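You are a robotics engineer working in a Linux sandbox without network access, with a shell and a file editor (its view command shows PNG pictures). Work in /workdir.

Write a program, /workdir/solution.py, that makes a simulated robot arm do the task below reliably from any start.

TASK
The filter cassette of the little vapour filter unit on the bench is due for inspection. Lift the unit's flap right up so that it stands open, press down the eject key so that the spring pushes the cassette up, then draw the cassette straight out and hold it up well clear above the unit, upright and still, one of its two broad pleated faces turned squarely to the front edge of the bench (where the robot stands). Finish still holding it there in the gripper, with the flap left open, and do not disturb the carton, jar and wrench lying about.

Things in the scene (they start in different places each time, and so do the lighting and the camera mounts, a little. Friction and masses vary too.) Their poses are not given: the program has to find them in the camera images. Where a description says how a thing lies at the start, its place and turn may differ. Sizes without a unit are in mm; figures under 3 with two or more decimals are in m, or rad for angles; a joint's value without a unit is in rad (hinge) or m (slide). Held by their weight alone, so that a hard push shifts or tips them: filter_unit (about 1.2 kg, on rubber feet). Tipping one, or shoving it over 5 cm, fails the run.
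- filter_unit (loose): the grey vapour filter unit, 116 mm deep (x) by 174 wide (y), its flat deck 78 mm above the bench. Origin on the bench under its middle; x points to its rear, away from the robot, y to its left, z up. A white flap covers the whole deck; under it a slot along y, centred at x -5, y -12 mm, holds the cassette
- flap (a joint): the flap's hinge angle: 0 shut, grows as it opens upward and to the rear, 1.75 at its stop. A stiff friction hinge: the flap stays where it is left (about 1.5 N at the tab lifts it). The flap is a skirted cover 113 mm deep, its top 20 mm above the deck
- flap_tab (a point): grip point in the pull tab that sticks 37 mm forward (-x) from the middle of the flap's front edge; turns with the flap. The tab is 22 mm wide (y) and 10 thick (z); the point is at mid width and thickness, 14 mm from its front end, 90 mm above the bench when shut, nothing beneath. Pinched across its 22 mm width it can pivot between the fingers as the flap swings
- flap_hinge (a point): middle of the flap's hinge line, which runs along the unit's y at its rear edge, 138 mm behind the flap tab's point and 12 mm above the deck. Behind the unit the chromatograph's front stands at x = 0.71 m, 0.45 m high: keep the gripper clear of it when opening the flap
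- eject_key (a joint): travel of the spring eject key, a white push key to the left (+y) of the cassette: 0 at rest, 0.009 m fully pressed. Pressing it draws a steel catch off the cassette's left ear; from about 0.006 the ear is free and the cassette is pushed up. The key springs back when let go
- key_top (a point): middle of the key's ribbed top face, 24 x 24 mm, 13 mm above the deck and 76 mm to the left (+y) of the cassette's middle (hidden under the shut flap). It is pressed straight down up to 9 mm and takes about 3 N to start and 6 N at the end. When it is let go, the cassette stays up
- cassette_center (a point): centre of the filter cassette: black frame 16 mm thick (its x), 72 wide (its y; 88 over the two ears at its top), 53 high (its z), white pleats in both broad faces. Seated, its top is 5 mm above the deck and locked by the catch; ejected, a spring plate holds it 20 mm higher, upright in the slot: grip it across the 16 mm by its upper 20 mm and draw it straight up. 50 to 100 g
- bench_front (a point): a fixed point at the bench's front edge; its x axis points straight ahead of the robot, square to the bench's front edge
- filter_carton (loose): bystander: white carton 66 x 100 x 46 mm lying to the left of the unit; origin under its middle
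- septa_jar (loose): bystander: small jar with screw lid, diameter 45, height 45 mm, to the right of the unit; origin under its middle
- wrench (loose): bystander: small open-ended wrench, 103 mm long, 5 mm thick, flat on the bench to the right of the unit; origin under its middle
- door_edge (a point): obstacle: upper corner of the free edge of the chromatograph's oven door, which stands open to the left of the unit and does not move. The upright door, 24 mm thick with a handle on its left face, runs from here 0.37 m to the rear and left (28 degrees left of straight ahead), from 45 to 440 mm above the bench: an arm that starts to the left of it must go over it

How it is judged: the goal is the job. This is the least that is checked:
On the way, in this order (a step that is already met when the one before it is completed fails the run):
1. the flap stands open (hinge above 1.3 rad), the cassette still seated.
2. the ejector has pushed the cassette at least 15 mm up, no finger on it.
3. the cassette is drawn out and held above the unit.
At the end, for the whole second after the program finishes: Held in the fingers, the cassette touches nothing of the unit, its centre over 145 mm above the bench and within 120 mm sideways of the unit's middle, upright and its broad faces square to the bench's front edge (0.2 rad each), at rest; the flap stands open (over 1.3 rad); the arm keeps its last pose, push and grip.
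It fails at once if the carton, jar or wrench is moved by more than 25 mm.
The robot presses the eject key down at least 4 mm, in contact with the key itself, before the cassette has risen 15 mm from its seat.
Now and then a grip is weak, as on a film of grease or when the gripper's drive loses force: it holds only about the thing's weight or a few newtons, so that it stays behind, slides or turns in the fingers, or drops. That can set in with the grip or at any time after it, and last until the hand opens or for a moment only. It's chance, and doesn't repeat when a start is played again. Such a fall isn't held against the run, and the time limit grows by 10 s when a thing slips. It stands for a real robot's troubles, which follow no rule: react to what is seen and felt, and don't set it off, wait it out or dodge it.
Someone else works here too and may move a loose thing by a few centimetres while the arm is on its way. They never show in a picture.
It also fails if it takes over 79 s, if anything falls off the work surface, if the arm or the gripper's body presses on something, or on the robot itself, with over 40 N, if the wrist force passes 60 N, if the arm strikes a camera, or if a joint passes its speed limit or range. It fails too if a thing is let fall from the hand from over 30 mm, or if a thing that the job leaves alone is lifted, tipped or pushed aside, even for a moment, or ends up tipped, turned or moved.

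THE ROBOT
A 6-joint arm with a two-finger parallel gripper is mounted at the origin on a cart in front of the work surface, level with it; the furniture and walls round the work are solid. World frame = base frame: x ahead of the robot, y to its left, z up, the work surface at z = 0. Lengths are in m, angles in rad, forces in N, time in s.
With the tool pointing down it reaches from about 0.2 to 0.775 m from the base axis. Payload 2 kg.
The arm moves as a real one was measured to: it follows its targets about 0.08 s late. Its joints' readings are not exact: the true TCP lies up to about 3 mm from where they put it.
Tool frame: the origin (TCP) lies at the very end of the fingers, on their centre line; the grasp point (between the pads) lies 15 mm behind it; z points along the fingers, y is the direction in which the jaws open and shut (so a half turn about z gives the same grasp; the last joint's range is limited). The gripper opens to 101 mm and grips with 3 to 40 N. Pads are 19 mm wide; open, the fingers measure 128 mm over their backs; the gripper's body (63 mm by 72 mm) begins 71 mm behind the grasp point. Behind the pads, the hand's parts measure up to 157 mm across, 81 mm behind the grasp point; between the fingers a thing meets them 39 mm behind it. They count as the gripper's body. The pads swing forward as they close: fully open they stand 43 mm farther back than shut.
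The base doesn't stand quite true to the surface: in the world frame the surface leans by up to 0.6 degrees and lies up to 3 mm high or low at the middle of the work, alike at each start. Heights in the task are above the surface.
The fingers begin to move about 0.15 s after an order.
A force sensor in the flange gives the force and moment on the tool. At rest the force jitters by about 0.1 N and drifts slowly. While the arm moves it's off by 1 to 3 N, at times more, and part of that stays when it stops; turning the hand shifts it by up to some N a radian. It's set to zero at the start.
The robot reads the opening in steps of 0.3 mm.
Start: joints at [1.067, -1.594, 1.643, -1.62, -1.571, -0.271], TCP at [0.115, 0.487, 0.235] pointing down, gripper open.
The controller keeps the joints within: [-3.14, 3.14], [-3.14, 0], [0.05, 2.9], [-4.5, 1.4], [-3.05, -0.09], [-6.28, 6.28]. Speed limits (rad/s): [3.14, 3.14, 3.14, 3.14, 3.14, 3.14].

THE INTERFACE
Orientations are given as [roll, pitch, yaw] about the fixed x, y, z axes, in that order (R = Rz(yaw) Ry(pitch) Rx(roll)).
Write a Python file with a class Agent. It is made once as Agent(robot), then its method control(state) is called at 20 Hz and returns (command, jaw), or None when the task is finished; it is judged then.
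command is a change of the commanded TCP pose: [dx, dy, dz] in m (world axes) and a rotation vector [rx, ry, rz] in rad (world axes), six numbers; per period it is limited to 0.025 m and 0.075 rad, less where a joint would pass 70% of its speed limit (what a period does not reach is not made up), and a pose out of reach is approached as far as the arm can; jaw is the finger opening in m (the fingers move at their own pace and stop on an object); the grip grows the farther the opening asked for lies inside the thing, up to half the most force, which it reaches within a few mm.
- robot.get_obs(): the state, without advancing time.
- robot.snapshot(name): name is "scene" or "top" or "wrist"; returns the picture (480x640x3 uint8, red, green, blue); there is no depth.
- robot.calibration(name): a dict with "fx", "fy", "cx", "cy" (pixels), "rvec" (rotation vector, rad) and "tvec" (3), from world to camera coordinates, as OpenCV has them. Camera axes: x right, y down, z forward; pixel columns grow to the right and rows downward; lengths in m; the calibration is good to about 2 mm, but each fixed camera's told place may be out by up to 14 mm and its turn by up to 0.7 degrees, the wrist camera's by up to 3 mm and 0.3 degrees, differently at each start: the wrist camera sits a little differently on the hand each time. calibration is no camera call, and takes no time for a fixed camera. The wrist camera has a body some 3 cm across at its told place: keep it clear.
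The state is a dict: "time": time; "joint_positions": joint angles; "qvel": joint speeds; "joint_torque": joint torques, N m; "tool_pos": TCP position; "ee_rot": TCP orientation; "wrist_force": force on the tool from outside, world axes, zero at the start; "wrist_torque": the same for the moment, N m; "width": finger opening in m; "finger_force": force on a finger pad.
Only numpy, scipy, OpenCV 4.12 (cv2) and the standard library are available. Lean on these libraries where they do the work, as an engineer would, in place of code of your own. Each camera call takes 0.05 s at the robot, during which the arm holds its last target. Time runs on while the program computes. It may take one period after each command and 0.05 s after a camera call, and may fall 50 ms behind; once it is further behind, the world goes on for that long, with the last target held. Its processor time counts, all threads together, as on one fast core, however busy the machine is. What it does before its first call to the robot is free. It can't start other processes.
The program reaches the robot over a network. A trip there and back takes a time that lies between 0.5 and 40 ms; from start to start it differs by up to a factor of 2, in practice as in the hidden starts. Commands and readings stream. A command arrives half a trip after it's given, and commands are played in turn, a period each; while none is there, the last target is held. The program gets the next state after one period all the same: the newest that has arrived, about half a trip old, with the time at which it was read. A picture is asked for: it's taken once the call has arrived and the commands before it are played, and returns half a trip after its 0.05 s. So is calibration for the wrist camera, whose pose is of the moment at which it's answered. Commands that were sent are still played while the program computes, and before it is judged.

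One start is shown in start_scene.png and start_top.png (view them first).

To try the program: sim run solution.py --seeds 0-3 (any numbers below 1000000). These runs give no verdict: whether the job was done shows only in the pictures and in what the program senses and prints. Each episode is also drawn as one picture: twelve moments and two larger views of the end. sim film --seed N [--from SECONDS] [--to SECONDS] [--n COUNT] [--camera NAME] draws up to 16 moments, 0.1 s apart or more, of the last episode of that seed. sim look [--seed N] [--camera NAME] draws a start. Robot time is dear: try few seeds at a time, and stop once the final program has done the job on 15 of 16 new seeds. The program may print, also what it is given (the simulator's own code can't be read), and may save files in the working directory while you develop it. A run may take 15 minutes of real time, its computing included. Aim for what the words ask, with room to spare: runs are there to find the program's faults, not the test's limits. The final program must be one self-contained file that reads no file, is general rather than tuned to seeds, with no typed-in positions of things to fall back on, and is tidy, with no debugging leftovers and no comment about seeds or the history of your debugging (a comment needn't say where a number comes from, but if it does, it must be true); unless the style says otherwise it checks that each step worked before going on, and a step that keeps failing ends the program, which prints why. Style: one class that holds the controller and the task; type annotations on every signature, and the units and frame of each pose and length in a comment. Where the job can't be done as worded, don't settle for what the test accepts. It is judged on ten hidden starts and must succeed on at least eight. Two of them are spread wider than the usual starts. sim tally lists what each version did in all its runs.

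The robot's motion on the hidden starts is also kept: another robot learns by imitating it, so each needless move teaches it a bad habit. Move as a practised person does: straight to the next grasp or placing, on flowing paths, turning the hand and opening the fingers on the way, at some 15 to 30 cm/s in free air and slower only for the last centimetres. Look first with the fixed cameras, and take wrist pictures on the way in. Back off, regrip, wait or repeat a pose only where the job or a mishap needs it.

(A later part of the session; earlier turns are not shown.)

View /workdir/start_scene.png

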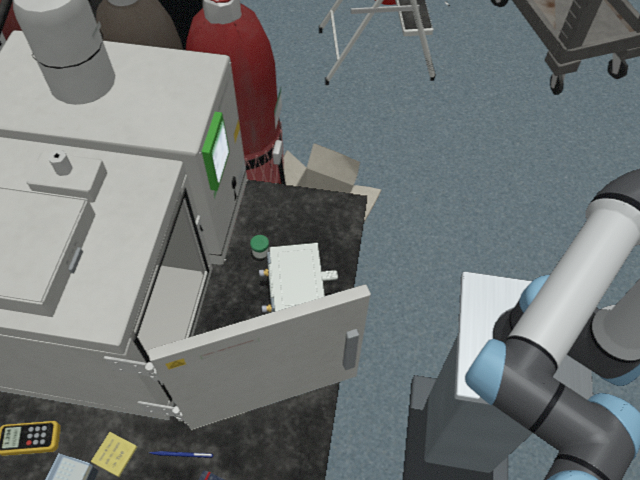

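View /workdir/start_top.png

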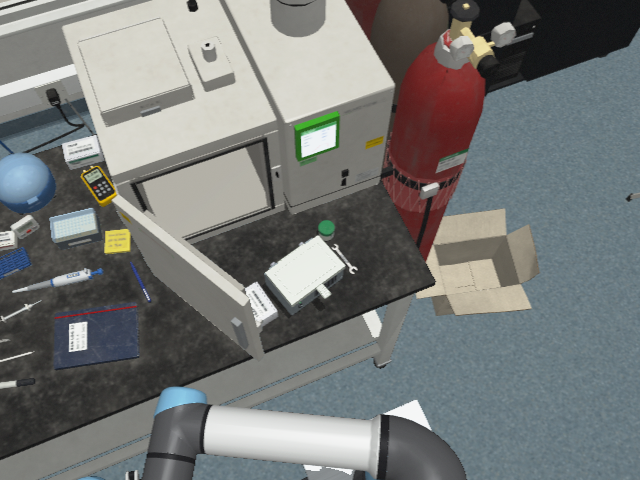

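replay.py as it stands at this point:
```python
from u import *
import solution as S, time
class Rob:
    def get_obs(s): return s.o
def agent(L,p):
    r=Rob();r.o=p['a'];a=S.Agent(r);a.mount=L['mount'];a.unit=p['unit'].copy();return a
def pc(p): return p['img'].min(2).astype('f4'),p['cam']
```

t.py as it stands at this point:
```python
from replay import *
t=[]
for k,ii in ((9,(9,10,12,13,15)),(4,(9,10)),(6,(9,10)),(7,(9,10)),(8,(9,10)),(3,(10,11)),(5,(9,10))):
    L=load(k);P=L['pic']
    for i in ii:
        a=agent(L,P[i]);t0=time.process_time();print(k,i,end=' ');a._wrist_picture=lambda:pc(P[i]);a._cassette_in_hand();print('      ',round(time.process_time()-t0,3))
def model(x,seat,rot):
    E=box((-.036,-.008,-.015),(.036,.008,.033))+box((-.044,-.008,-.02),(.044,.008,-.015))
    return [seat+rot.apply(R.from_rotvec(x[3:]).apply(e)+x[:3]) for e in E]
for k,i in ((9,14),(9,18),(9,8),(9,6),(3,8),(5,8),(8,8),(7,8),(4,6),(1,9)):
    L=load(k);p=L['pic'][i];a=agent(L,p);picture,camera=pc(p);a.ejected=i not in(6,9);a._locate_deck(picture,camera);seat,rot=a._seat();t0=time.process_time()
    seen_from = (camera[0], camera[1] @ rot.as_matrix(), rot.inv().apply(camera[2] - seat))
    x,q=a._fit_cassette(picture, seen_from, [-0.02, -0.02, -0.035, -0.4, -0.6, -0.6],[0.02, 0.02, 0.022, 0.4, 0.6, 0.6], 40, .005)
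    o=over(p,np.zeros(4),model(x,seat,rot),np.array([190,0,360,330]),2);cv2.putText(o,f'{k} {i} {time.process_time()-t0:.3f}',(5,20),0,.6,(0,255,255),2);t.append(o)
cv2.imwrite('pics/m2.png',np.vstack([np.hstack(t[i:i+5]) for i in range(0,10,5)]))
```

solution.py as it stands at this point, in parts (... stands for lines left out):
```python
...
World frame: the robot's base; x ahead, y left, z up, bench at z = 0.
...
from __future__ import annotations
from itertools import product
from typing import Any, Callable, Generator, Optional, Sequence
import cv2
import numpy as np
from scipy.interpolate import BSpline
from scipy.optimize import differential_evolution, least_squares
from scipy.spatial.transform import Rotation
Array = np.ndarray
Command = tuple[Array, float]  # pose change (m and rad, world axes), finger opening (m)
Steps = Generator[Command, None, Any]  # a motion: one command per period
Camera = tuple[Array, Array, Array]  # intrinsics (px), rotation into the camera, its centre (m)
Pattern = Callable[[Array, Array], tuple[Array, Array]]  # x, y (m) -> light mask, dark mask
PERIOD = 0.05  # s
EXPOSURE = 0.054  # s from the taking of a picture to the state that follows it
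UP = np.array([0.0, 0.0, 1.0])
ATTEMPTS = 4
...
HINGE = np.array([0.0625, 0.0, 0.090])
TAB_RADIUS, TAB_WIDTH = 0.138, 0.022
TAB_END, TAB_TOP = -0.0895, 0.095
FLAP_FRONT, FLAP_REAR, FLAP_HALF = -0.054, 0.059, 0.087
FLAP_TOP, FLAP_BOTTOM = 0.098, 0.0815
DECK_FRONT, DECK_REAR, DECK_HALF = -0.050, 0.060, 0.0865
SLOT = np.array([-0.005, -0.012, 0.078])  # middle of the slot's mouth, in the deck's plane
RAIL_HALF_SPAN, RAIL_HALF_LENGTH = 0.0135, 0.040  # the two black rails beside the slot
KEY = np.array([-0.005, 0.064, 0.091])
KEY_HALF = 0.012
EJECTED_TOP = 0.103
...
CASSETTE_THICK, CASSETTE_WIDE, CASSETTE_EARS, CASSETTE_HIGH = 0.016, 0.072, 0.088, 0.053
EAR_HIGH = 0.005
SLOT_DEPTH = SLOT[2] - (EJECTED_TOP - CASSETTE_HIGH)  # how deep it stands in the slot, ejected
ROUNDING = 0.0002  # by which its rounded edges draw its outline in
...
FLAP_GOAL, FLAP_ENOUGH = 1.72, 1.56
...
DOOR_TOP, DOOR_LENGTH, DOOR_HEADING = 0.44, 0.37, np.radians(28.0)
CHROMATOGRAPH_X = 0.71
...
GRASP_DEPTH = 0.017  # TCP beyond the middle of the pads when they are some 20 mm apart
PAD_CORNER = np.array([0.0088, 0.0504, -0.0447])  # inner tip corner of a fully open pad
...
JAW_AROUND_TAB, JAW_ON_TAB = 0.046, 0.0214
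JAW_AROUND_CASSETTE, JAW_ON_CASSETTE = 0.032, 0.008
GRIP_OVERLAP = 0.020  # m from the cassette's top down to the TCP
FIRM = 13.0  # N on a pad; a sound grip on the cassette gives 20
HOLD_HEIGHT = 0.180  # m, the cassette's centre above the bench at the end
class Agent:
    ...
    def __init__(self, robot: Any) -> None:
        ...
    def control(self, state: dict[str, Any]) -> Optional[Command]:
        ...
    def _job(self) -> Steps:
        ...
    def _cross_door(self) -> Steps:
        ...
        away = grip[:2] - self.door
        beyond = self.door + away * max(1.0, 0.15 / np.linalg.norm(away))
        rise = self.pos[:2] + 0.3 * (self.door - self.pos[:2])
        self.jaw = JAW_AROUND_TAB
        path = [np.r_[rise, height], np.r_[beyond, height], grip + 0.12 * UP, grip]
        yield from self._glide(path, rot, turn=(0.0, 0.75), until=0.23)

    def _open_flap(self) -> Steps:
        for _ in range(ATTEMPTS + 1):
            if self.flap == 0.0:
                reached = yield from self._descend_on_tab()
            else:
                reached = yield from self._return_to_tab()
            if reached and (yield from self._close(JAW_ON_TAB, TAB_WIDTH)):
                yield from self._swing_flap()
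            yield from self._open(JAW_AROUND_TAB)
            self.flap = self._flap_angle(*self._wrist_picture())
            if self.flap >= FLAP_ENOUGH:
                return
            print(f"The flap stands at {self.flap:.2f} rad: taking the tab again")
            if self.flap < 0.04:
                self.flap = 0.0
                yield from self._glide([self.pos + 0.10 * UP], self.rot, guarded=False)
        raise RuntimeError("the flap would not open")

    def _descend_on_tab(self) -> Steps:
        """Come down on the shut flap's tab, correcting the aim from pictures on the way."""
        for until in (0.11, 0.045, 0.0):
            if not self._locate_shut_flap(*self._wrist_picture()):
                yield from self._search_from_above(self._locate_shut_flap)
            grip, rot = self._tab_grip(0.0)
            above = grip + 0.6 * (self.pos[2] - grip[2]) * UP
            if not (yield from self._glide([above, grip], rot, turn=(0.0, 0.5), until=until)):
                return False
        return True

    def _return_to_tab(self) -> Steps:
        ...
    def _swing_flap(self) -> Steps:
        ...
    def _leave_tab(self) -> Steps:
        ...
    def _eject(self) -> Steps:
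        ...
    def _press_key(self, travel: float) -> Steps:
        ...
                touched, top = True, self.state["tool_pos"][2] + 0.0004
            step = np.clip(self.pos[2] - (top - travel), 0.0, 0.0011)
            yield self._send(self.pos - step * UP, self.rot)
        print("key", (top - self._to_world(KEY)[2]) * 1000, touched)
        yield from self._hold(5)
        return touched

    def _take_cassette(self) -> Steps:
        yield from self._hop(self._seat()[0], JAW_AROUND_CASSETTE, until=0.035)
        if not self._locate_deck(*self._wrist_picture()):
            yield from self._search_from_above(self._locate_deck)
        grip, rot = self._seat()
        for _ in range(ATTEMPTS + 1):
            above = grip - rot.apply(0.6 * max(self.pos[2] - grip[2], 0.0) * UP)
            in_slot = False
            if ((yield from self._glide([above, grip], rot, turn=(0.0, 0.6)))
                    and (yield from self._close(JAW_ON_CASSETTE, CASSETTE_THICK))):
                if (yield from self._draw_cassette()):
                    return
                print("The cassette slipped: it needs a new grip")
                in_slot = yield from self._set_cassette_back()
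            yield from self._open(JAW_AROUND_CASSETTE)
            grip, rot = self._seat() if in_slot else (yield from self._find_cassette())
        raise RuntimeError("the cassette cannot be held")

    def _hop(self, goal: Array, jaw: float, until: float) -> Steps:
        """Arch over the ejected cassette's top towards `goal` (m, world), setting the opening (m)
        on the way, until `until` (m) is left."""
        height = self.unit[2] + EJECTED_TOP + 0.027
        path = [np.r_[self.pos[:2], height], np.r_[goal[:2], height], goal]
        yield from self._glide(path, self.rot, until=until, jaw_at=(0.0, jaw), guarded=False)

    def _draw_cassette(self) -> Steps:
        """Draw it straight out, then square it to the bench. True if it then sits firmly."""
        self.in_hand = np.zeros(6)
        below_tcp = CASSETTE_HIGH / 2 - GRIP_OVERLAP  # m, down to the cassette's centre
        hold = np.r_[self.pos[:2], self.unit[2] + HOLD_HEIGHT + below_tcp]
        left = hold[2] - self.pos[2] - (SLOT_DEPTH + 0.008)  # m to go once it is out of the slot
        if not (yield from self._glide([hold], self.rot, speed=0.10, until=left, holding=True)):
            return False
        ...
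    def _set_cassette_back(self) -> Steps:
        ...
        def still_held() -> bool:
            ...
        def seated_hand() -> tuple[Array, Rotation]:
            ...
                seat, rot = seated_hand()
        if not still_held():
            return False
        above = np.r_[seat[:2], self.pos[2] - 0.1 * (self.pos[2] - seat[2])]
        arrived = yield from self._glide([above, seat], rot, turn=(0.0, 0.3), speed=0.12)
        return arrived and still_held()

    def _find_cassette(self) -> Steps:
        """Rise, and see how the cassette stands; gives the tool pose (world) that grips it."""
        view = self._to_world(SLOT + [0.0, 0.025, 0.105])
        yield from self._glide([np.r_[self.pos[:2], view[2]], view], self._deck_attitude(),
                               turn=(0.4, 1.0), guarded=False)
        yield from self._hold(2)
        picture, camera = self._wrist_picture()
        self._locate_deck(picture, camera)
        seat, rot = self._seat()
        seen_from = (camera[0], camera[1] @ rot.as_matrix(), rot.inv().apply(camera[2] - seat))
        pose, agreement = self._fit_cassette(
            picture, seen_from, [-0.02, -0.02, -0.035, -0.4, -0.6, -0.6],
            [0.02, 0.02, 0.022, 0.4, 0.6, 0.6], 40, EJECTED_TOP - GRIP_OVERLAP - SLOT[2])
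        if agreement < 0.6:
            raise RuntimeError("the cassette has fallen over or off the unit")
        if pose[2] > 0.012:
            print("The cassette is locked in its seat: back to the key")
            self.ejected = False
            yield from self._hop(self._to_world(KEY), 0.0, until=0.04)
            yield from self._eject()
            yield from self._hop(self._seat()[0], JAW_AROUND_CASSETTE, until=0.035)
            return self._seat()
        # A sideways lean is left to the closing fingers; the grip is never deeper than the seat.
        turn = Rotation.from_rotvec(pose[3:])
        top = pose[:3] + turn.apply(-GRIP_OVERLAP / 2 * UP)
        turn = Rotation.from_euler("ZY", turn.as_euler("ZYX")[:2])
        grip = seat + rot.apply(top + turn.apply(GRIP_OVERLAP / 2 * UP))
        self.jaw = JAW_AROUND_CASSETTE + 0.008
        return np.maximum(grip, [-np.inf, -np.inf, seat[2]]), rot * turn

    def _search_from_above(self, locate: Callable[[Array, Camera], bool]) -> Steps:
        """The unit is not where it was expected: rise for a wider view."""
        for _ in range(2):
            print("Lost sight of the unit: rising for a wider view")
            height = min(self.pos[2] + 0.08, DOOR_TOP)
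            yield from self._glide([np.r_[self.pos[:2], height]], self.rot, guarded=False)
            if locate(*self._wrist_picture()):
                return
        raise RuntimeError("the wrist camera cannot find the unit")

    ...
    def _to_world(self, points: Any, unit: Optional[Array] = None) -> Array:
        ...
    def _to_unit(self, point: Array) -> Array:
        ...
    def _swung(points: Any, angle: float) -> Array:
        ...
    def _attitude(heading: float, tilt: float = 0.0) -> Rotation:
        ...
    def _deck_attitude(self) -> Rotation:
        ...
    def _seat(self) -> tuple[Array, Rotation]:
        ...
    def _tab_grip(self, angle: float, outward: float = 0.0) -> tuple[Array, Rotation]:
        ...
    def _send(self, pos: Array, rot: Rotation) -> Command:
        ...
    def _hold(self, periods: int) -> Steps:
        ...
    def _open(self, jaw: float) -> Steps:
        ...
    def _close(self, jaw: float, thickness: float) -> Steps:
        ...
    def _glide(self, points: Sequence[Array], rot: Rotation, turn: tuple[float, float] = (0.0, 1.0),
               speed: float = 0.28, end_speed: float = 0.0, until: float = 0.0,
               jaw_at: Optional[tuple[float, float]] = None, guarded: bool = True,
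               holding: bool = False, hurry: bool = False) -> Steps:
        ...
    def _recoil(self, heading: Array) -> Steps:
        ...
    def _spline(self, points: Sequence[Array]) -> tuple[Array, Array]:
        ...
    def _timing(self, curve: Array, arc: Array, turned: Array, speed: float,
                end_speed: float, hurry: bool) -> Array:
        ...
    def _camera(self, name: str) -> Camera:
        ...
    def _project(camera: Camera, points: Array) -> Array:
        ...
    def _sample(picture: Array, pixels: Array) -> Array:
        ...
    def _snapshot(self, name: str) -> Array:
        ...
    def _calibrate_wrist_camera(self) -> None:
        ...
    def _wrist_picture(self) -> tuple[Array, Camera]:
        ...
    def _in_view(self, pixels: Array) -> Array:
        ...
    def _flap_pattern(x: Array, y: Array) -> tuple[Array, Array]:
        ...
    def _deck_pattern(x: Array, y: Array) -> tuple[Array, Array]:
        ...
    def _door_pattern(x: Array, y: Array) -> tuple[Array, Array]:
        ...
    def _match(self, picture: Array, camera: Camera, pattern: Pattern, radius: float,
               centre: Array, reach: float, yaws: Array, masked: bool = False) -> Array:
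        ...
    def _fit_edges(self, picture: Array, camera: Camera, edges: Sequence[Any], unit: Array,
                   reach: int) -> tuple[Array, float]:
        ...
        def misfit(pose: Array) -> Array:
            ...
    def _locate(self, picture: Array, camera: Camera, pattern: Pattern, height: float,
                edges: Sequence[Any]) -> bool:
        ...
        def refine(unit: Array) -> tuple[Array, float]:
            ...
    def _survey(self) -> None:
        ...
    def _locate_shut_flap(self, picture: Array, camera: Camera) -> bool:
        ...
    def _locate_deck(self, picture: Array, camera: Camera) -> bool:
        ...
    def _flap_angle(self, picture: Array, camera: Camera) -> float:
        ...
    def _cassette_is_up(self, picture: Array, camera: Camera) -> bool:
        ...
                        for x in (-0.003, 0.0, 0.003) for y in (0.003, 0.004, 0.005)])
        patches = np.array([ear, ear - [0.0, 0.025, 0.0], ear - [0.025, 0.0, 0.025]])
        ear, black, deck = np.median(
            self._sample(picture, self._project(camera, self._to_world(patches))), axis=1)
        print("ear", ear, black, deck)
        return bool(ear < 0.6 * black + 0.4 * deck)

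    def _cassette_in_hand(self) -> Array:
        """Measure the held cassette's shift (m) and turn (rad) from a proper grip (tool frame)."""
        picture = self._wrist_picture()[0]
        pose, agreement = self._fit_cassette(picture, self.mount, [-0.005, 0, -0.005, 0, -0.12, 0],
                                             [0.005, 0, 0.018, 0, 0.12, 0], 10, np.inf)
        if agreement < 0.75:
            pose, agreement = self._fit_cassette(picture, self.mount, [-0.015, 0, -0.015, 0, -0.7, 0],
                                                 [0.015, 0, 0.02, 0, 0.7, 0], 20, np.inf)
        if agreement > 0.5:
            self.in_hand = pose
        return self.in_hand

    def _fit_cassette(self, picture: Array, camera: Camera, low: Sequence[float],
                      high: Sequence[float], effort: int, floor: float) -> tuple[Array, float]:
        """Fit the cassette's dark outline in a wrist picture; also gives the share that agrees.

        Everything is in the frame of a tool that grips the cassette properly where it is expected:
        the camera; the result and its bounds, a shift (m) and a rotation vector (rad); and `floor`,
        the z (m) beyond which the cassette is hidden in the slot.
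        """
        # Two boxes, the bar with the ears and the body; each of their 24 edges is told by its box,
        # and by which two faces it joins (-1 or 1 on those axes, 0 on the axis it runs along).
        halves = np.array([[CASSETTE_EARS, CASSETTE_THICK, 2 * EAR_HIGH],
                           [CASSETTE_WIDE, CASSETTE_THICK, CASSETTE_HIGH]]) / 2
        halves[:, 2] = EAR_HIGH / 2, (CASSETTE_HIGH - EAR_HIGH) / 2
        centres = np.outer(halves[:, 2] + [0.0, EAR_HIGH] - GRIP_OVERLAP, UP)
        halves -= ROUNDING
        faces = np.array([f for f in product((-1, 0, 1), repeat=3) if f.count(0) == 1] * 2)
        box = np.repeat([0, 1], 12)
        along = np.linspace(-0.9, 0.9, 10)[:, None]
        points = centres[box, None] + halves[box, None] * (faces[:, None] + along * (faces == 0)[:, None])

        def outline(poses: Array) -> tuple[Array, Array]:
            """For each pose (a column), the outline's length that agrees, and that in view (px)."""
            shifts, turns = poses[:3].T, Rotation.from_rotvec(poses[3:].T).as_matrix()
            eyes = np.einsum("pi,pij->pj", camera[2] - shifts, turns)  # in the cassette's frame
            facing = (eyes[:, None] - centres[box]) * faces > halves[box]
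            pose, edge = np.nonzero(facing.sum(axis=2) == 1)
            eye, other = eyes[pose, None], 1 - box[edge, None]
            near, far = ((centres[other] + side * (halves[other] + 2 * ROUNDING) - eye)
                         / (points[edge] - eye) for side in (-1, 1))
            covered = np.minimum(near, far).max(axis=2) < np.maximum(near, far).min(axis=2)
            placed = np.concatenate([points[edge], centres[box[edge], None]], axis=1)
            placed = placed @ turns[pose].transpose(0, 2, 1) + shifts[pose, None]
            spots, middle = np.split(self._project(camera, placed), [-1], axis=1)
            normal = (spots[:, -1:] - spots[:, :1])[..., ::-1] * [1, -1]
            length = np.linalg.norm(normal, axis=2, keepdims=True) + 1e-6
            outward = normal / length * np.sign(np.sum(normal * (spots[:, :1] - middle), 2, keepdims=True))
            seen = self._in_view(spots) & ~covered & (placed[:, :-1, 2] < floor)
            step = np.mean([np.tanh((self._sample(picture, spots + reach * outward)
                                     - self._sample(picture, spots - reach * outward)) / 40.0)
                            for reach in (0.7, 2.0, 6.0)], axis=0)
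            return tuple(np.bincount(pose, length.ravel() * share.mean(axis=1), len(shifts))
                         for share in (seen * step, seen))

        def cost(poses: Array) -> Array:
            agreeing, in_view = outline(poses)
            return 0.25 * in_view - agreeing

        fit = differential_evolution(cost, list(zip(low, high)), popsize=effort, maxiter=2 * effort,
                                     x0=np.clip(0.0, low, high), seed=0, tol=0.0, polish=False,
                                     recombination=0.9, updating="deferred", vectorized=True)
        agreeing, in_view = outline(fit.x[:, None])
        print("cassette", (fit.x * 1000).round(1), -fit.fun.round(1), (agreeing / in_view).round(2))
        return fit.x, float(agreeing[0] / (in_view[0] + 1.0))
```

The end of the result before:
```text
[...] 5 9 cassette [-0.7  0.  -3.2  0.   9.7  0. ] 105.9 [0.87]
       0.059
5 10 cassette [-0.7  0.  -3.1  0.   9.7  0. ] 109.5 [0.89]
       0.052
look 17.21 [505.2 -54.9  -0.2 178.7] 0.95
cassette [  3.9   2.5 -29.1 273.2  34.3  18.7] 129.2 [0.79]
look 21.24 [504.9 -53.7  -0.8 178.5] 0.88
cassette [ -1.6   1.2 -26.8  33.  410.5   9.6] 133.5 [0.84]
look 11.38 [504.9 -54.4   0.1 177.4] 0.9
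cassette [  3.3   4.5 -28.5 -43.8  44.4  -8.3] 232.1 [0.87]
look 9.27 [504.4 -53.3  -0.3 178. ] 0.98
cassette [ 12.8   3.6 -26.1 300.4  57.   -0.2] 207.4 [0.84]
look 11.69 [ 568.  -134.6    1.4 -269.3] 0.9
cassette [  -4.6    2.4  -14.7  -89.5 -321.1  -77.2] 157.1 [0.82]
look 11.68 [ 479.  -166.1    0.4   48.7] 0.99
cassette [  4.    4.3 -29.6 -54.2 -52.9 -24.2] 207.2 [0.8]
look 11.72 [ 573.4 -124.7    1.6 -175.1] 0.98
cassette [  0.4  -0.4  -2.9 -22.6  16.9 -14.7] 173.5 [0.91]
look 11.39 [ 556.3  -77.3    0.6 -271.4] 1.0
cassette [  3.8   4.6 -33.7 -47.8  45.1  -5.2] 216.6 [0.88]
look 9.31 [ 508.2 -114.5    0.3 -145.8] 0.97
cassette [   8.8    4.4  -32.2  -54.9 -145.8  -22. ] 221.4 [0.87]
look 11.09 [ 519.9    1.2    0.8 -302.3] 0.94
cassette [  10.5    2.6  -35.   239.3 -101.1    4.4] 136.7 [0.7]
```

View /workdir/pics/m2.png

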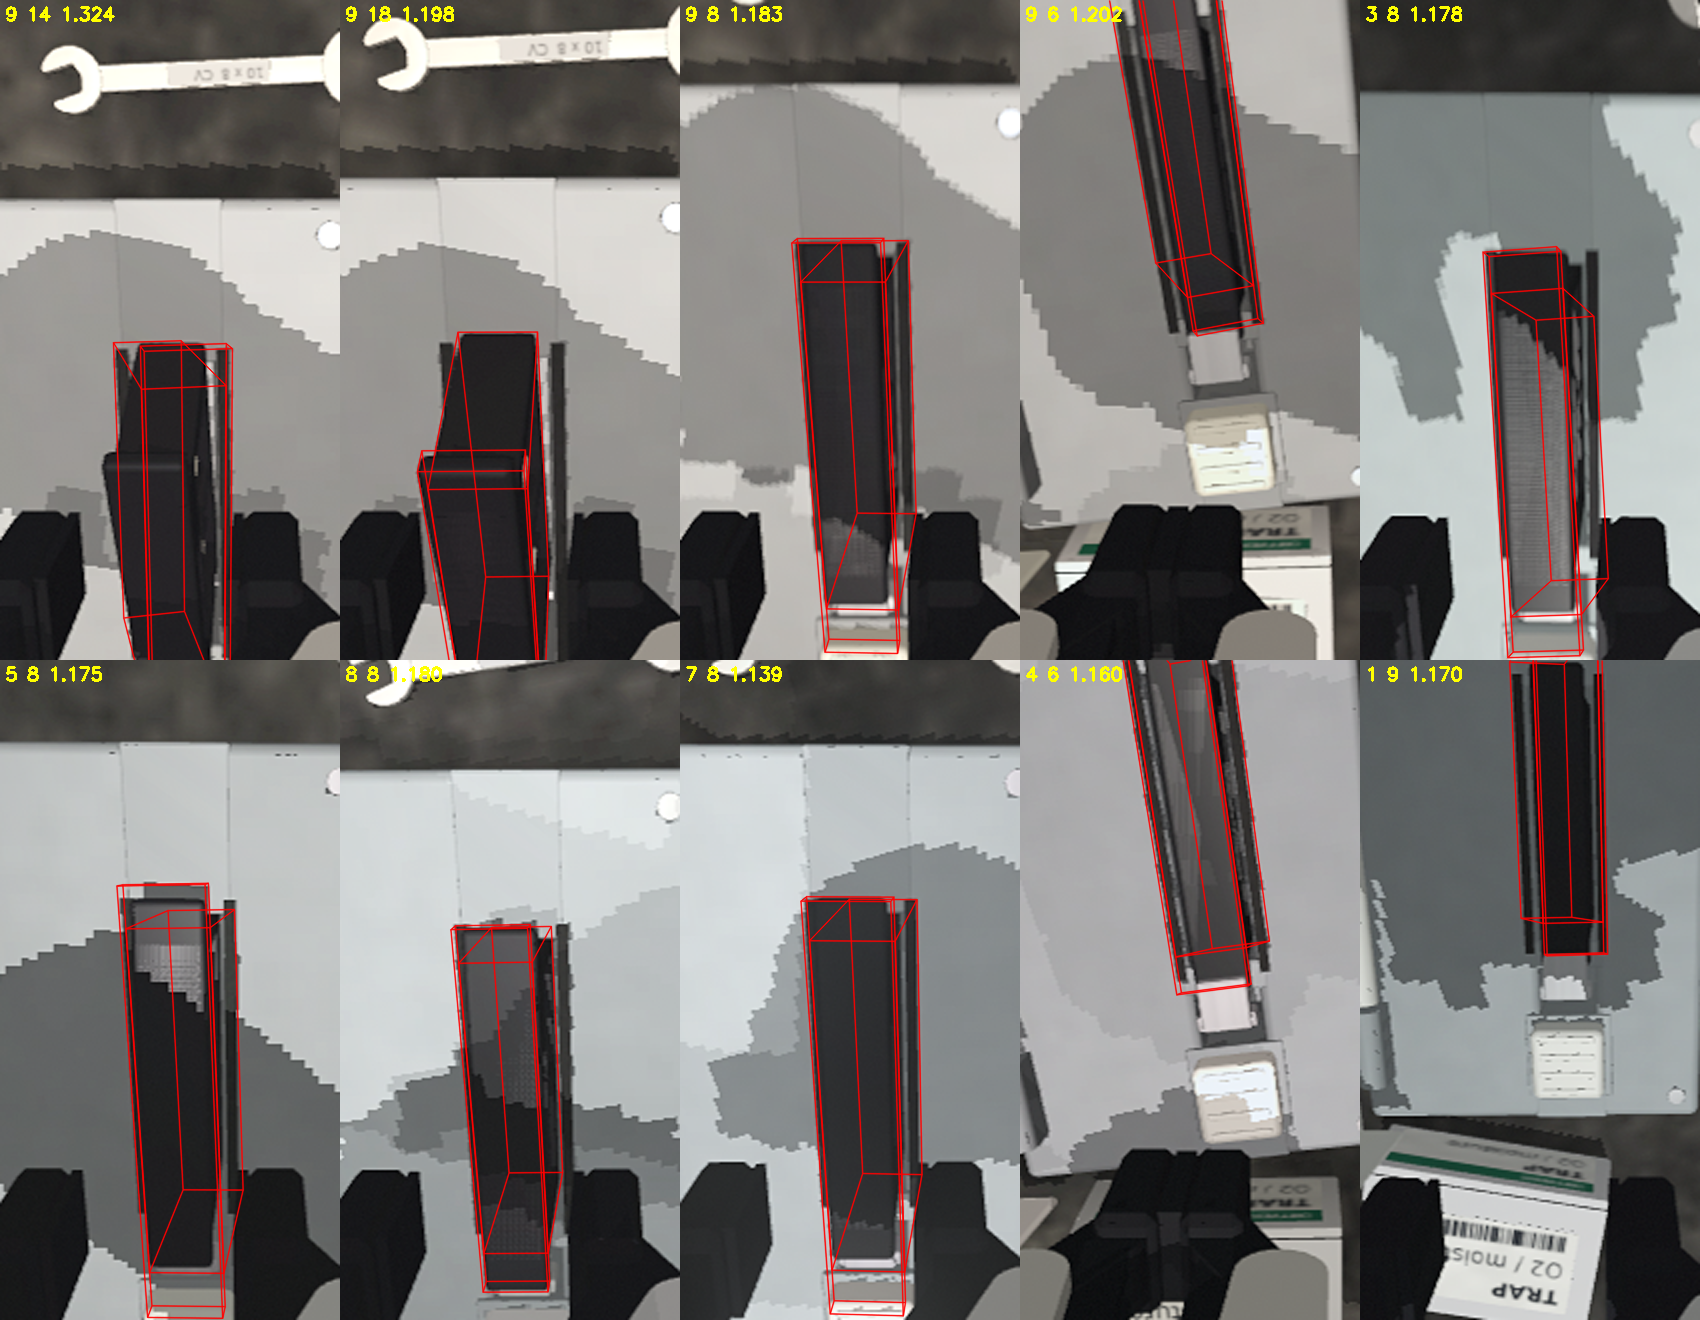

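```bash
cd /workdir; python3 - <<'E'
s=open('solution.py').read()
def rep(a,b):
    global s
    assert s.count(a)==1,(s.count(a),a);s=s.replace(a,b)
a=s.index("    def _take_cassette(");b=s.index("    def _hop(")
s=s[:a]+'''    def _take_cassette(self) -> Steps:
        yield from self._hop(self._seat()[0], JAW_AROUND_CASSETTE, until=0.035)
        if not self._locate_deck(*self._wrist_picture()):
            yield from self._search_from_above(self._locate_deck)
        astray = None  # the tool pose that grips the cassette, if it is not in its slot
        for _ in range(ATTEMPTS + 1):
            grip, rot = astray or self._seat()
            above = grip - rot.apply(0.6 * max(self.pos[2] - grip[2], 0.0) * UP)
            reached = yield from self._glide([above, grip], rot, turn=(0.0, 0.6))
            if reached and (yield from self._close(JAW_ON_CASSETTE, CASSETTE_THICK)):
                if (yield from self._draw_cassette()):
                    return
                print("The cassette slipped: it needs a new grip")
                in_slot = yield from self._set_cassette_back()
                yield from self._open(JAW_AROUND_CASSETTE)
                astray = None if in_slot else (yield from self._find_cassette())
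            elif reached and astray is None:
                print("No cassette stands out of the slot: back to the key")
                self.ejected = False
                yield from self._hop(self._to_world(KEY), 0.0, until=0.035)
                yield from self._eject()
                yield from self._hop(self._seat()[0], JAW_AROUND_CASSETTE, until=0.035)
            else:
                yield from self._open(JAW_AROUND_CASSETTE)
                astray = yield from self._find_cassette()
        raise RuntimeError("the cassette cannot be held")

'''+s[b:]
a=s.index("    def _find_cassette(");b=s.index("    def _search_from_above(")
s=s[:a]+'''    def _find_cassette(self) -> Steps:
        """Rise and see from two sides how the cassette stands. Gives the tool pose (world) that
        grips it, or None if it stands in its slot."""
        pictures = []
        for offset in ([0.0, 0.075, 0.12], [-0.025, 0.01, 0.105]):  # m, unit frame
            view = self._to_world(SLOT + offset)
            yield from self._glide([np.r_[self.pos[:2], view[2]], view], self._deck_attitude(),
                                   turn=(0.3, 1.0), guarded=False)
            pictures.append(self._wrist_picture())
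        self._locate_deck(*pictures[-1])
        seat, rot = self._seat()
        # Closing the pictures wipes out the slot's thin black rails.
        views = [(cv2.morphologyEx(picture, cv2.MORPH_CLOSE, np.ones((9, 9))),
                  (intrinsics, rotation @ rot.as_matrix(), rot.inv().apply(centre - seat)))
                 for picture, (intrinsics, rotation, centre) in pictures]
        deck = EJECTED_TOP - GRIP_OVERLAP - SLOT[2]
        loose = np.array([0.003, 0.002, 0.003, 0.05, 0.05, 0.03])
        _, in_slot = self._fit_cassette(views, -loose, loose, 10, deck)
        pose, elsewhere = self._fit_cassette(views, [-0.02, -0.025, -0.04, -0.5, -0.6, -0.6],
                                             [0.02, 0.025, 0.003, 0.5, 0.6, 0.6], 30, deck)
        if max(in_slot, elsewhere) < 0.55:
            raise RuntimeError("the cassette has fallen over or off the unit")
        if in_slot > elsewhere - 0.05:
            return None
        # The hand follows the cassette's top; a sideways lean is left to the closing fingers.
        turn = Rotation.from_rotvec(pose[3:])
        pads = pose[:3] + turn.apply(-GRIP_OVERLAP / 2 * UP)
        turn = Rotation.from_euler("ZY", turn.as_euler("ZYX")[:2])
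        self.jaw = JAW_AROUND_CASSETTE + 0.008
        return seat + rot.apply(pads + turn.apply(GRIP_OVERLAP / 2 * UP)), rot * turn

'''+s[b:]
a=s.index("    def _cassette_in_hand(")
s=s[:a]+'''    def _cassette_in_hand(self) -> Array:
        """Measure the held cassette's shift (m) and turn (rad) from a proper grip (tool frame)."""
        views = [(self._wrist_picture()[0], self.mount)]
        pose, agreement = self._fit_cassette(views, [-0.005, 0, -0.005, 0, -0.12, 0],
                                             [0.005, 0, 0.018, 0, 0.12, 0], 10, np.inf)
        if agreement < 0.7:
            pose, agreement = self._fit_cassette(views, [-0.015, 0, -0.015, 0, -0.7, 0],
                                                 [0.015, 0, 0.02, 0, 0.7, 0], 20, np.inf)
        if agreement > 0.5:
            self.in_hand = pose
        return self.in_hand

    def _fit_cassette(self, views: Sequence[tuple[Array, Camera]], low: Any, high: Any,
                      effort: int, floor: float) -> tuple[Array, float]:
        """Fit the cassette's pose to wrist pictures; also gives the share of outline that agrees.

        All is in the frame of a tool that grips the cassette where it is expected: the cameras;
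        the pose and its bounds, a shift (m) and a rotation vector (rad); and `floor`, the z (m)
        beyond which the cassette is hidden in the slot.
        """

        def cost(poses: Array) -> Array:
            agreeing, in_view = np.sum([self._cassette_outline(*view, poses.T, floor)
                                        for view in views], axis=0)
            return -agreeing / (in_view + 15.0)

        fit = differential_evolution(cost, list(zip(low, high)), popsize=effort, maxiter=2 * effort,
                                     x0=np.zeros(6), seed=0, tol=0.0, polish=False,
                                     recombination=0.9, updating="deferred", vectorized=True)
        print("cassette", (fit.x * 1000).round(1), -fit.fun.round(2))
        return fit.x, -float(fit.fun)

    def _cassette_outline(self, picture: Array, camera: Camera, poses: Array,
                          floor: float) -> tuple[Array, Array]:
        """For each pose (a row, as in `_fit_cassette`): the length of the cassette's outline that
        is dark inside and light outside, and the length that is in view (px)."""
        # Two boxes, the bar with the ears and the body. Each of their 24 edges is told by its box
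        # and by the faces that it joins: -1 or 1 on their axes, 0 on the axis it runs along.
        halves = np.array([[CASSETTE_EARS, CASSETTE_THICK, EAR_HIGH],
                           [CASSETTE_WIDE, CASSETTE_THICK, CASSETTE_HIGH - EAR_HIGH]]) / 2
        centres = np.outer(halves[:, 2] + [0.0, EAR_HIGH] - GRIP_OVERLAP, UP)
        box = np.repeat([0, 1], 12)
        faces = np.array([face for face in product((-1, 0, 1), repeat=3) if face.count(0) == 1] * 2)
        along = np.linspace(-0.9, 0.9, 10)[:, None] * (faces == 0)[:, None]
        points = centres[box, None] + (halves[box, None] - ROUNDING) * (faces[:, None] + along)

        # An edge is on the outline if just one of its faces is seen and the other box is neither
        # before nor behind it.
        shifts, turns = poses[:, :3], Rotation.from_rotvec(poses[:, 3:]).as_matrix()
        eyes = np.einsum("pi,pij->pj", camera[2] - shifts, turns)
        facing = (eyes[:, None] - centres[box]) * faces > halves[box]
        pose, edge = np.nonzero(facing.sum(axis=2) == 1)
        eye, other = eyes[pose, None], 1 - box[edge, None]
        near, far = ((centres[other] + side * (halves[other] + ROUNDING) - eye)
                     / (points[edge] - eye) for side in (-1, 1))
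        covered = np.minimum(near, far).max(axis=2) < np.maximum(near, far).min(axis=2)

        placed = np.concatenate([points[edge], centres[box[edge], None]], axis=1)
        placed = placed @ turns[pose].transpose(0, 2, 1) + shifts[pose, None]
        pixels, middle = np.split(self._project(camera, placed), [-1], axis=1)
        normal = (pixels[:, -1:] - pixels[:, :1])[..., ::-1] * [1, -1]
        length = np.linalg.norm(normal, axis=2, keepdims=True) + 1e-6
        outward = normal / length * np.sign(np.sum(normal * (pixels - middle), 2, keepdims=True))
        seen = self._in_view(pixels) & ~covered & (placed[:, :-1, 2] < floor)
        step = np.mean([np.tanh((self._sample(picture, pixels + reach * outward)
                                 - self._sample(picture, pixels - reach * outward)) / 40.0)
                        for reach in (0.7, 2.0, 6.0)], axis=0)
        return (np.bincount(pose, length.ravel() * np.mean(seen * step, axis=1), len(poses)),
                np.bincount(pose, length.ravel() * np.mean(seen, axis=1), len(poses)))
'''
a=s.index("    def _open_flap(");b=s.index("    def _descend_on_tab(")
s=s[:a]+'''    def _open_flap(self) -> Steps:
        for _ in range(ATTEMPTS + 1):
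            shut = self.flap < 0.05
            reached = yield from (self._descend_on_tab() if shut else self._return_to_tab())
            pinched = reached and (yield from self._close(JAW_ON_TAB, TAB_WIDTH))
            if pinched:
                yield from self._swing_flap()
            yield from self._open(JAW_AROUND_TAB)
            if pinched or not shut:
                self.flap = self._flap_angle(*self._wrist_picture())
            if self.flap >= FLAP_ENOUGH:
                return
            print(f"The flap stands at {self.flap:.2f} rad: taking the tab again")
            if not pinched and shut:
                yield from self._glide([self.pos + 0.12 * UP], self.rot, guarded=False)
        raise RuntimeError("the flap would not open")

'''+s[b:]
rep("shut = self.flap < 0.05","shut = self.flap == 0.0 and self.pos[2] > FLAP_TOP + 0.08")
open('solution.py','w').write(s)
E
cat > t.py <<'E'
from replay import *
for k,ii in ((9,(9,10,12,13,15)),(4,(9,10)),(6,(9,10)),(7,(9,10)),(8,(9,10)),(3,(10,11)),(5,(9,10))):
    L=load(k);P=L['pic']
    for i in ii:
        a=agent(L,P[i]);t0=time.process_time();print(k,i,end=' ');a._wrist_picture=lambda:pc(P[i]);a._cassette_in_hand()
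for k,ii in ((9,(14,)),(9,(18,)),(9,(7,8)),(3,(7,8)),(5,(7,8)),(8,(7,8)),(7,(7,8)),(4,(7,8))):
    L=load(k);P=L['pic'];a=agent(L,P[ii[-1]]);a.ejected=True;q=[pc(P[i]) for i in (ii*2)[:2]];a._wrist_picture=lambda:q.pop(0);a._glide=lambda *x,**y:iter(());t0=time.process_time()
    try: next(a._find_cassette())
    except StopIteration as e: print(k,ii,e.value and e.value[0],time.process_time()-t0)
    except RuntimeError as e: print(e)
E
python3 t.py
```

```text
9 9 cassette [-1.7  0.  -2.5  0.   5.5  0. ] 0.83
9 10 cassette [-1.7  0.   1.9  0.  28.2  0. ] 0.89
9 12 cassette [-4.3  0.  -2.2  0.   5.6  0. ] 0.82
9 13 cassette [-4.4  0.  -1.9  0.   9.4  0. ] 0.86
9 15 cassette [-0.6  0.  -5.   0.  41.5  0. ] 0.51
cassette [ -3.8   0.  -15.    0.  425.6   0. ] 0.87
4 9 cassette [-0.1  0.  -2.4  0.   8.4  0. ] 0.85
4 10 cassette [-0.3  0.  -2.2  0.  11.5  0. ] 0.83
6 9 cassette [-0.2  0.  -2.3  0.   5.5  0. ] 0.86
6 10 cassette [-0.2  0.  -2.6  0.   9.9  0. ] 0.88
7 9 cassette [ 0.1  0.  -2.7  0.  -0.1  0. ] 0.82
7 10 cassette [-0.1  0.  -1.4  0.   8.9  0. ] 0.83
8 9 cassette [-0.2  0.  -1.6  0.   0.1  0. ] 0.81
8 10 cassette [-0.3  0.  -1.2  0.   5.8  0. ] 0.82
3 10 cassette [-1.2  0.  -1.6  0.   8.7  0. ] 0.86
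3 11 cassette [-1.4  0.  -0.7  0.  17.6  0. ] 0.89
5 9 cassette [-0.8  0.  -2.8  0.  10.3  0. ] 0.8
5 10 cassette [-0.7  0.  -3.   0.   9.6  0. ] 0.82
look 17.21 [505.2 -54.9  -0.2 178.7] 0.95
cassette [-2.9 -1.9 -2.6 19.6 32.2  7.1] 0.63
cassette [  -4.3   -0.1   -0.3  192.  -198.9  -43.2] 0.9
9 (14,) [ 0.4998 -0.0638  0.0829] 1.341630989
look 21.24 [504.9 -53.7  -0.8 178.5] 0.88
cassette [ -0.1  -1.8   0.1 -34.5  29.   29.6] 0.62
cassette [-13.4  -1.1 -13.   77.7 213.  -80.8] 0.89
9 (18,) [ 0.5002 -0.0531  0.0952] 1.3808099300000003
look 11.38 [504.9 -54.4   0.1 177.4] 0.9
cassette [ -2.6  -0.4   2.  -48.8 -47.7 -26.6] 0.89
cassette [ -2.9  -0.9   2.5 -29.  -63.1 -30.3] 0.89
9 (7, 8) None 1.3860223099999995
look 11.69 [ 568.  -134.6    1.4 -269.3] 0.9
cassette [ -2.5  -0.9   2.8 -39.7 -45.3 -29.2] 0.81
cassette [  2.6  -0.3  -9.8  71.7 136.5   9.4] 0.83
3 (7, 8) None 1.3572471689999999
look 11.68 [ 479.  -166.1    0.4   48.7] 0.99
cassette [ -1.   -0.5  -0.6 -22.7 -49.  -27.2] 0.71
cassette [  4.5   2.    2.9 261.2 505.9 -43.8] 0.71
5 (7, 8) None 1.326284659999999
look 11.72 [ 573.4 -124.7    1.6 -175.1] 0.98
cassette [ -0.   -0.6  -0.8 -10.6 -42.2 -22.3] 0.85
cassette [ -0.5  -2.4  -0.3  87.3 -72.3 -22.1] 0.87
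8 (7, 8) None 1.3381534790000007
look 11.39 [ 556.3  -77.3    0.6 -271.4] 1.0
cassette [ -1.3  -0.6   1.5 -49.6 -35.2 -26.9] 0.83
cassette [  2.8  -1.   -8.5  82.6  55.9 -10. ] 0.89
7 (7, 8) [ 0.5477 -0.0903  0.0921] 1.3916909400000002
look 11.53 [ 508.8 -114.     0.7 -142.2] 0.91
cassette [ -0.7  -0.5  -0.3 -20.9 -11.1 -19.8] 0.83
cassette [ 2.1 -1.1 -7.  85.3 80.8 -8.4] 0.87
4 (7, 8) None 1.3905615299999994
```

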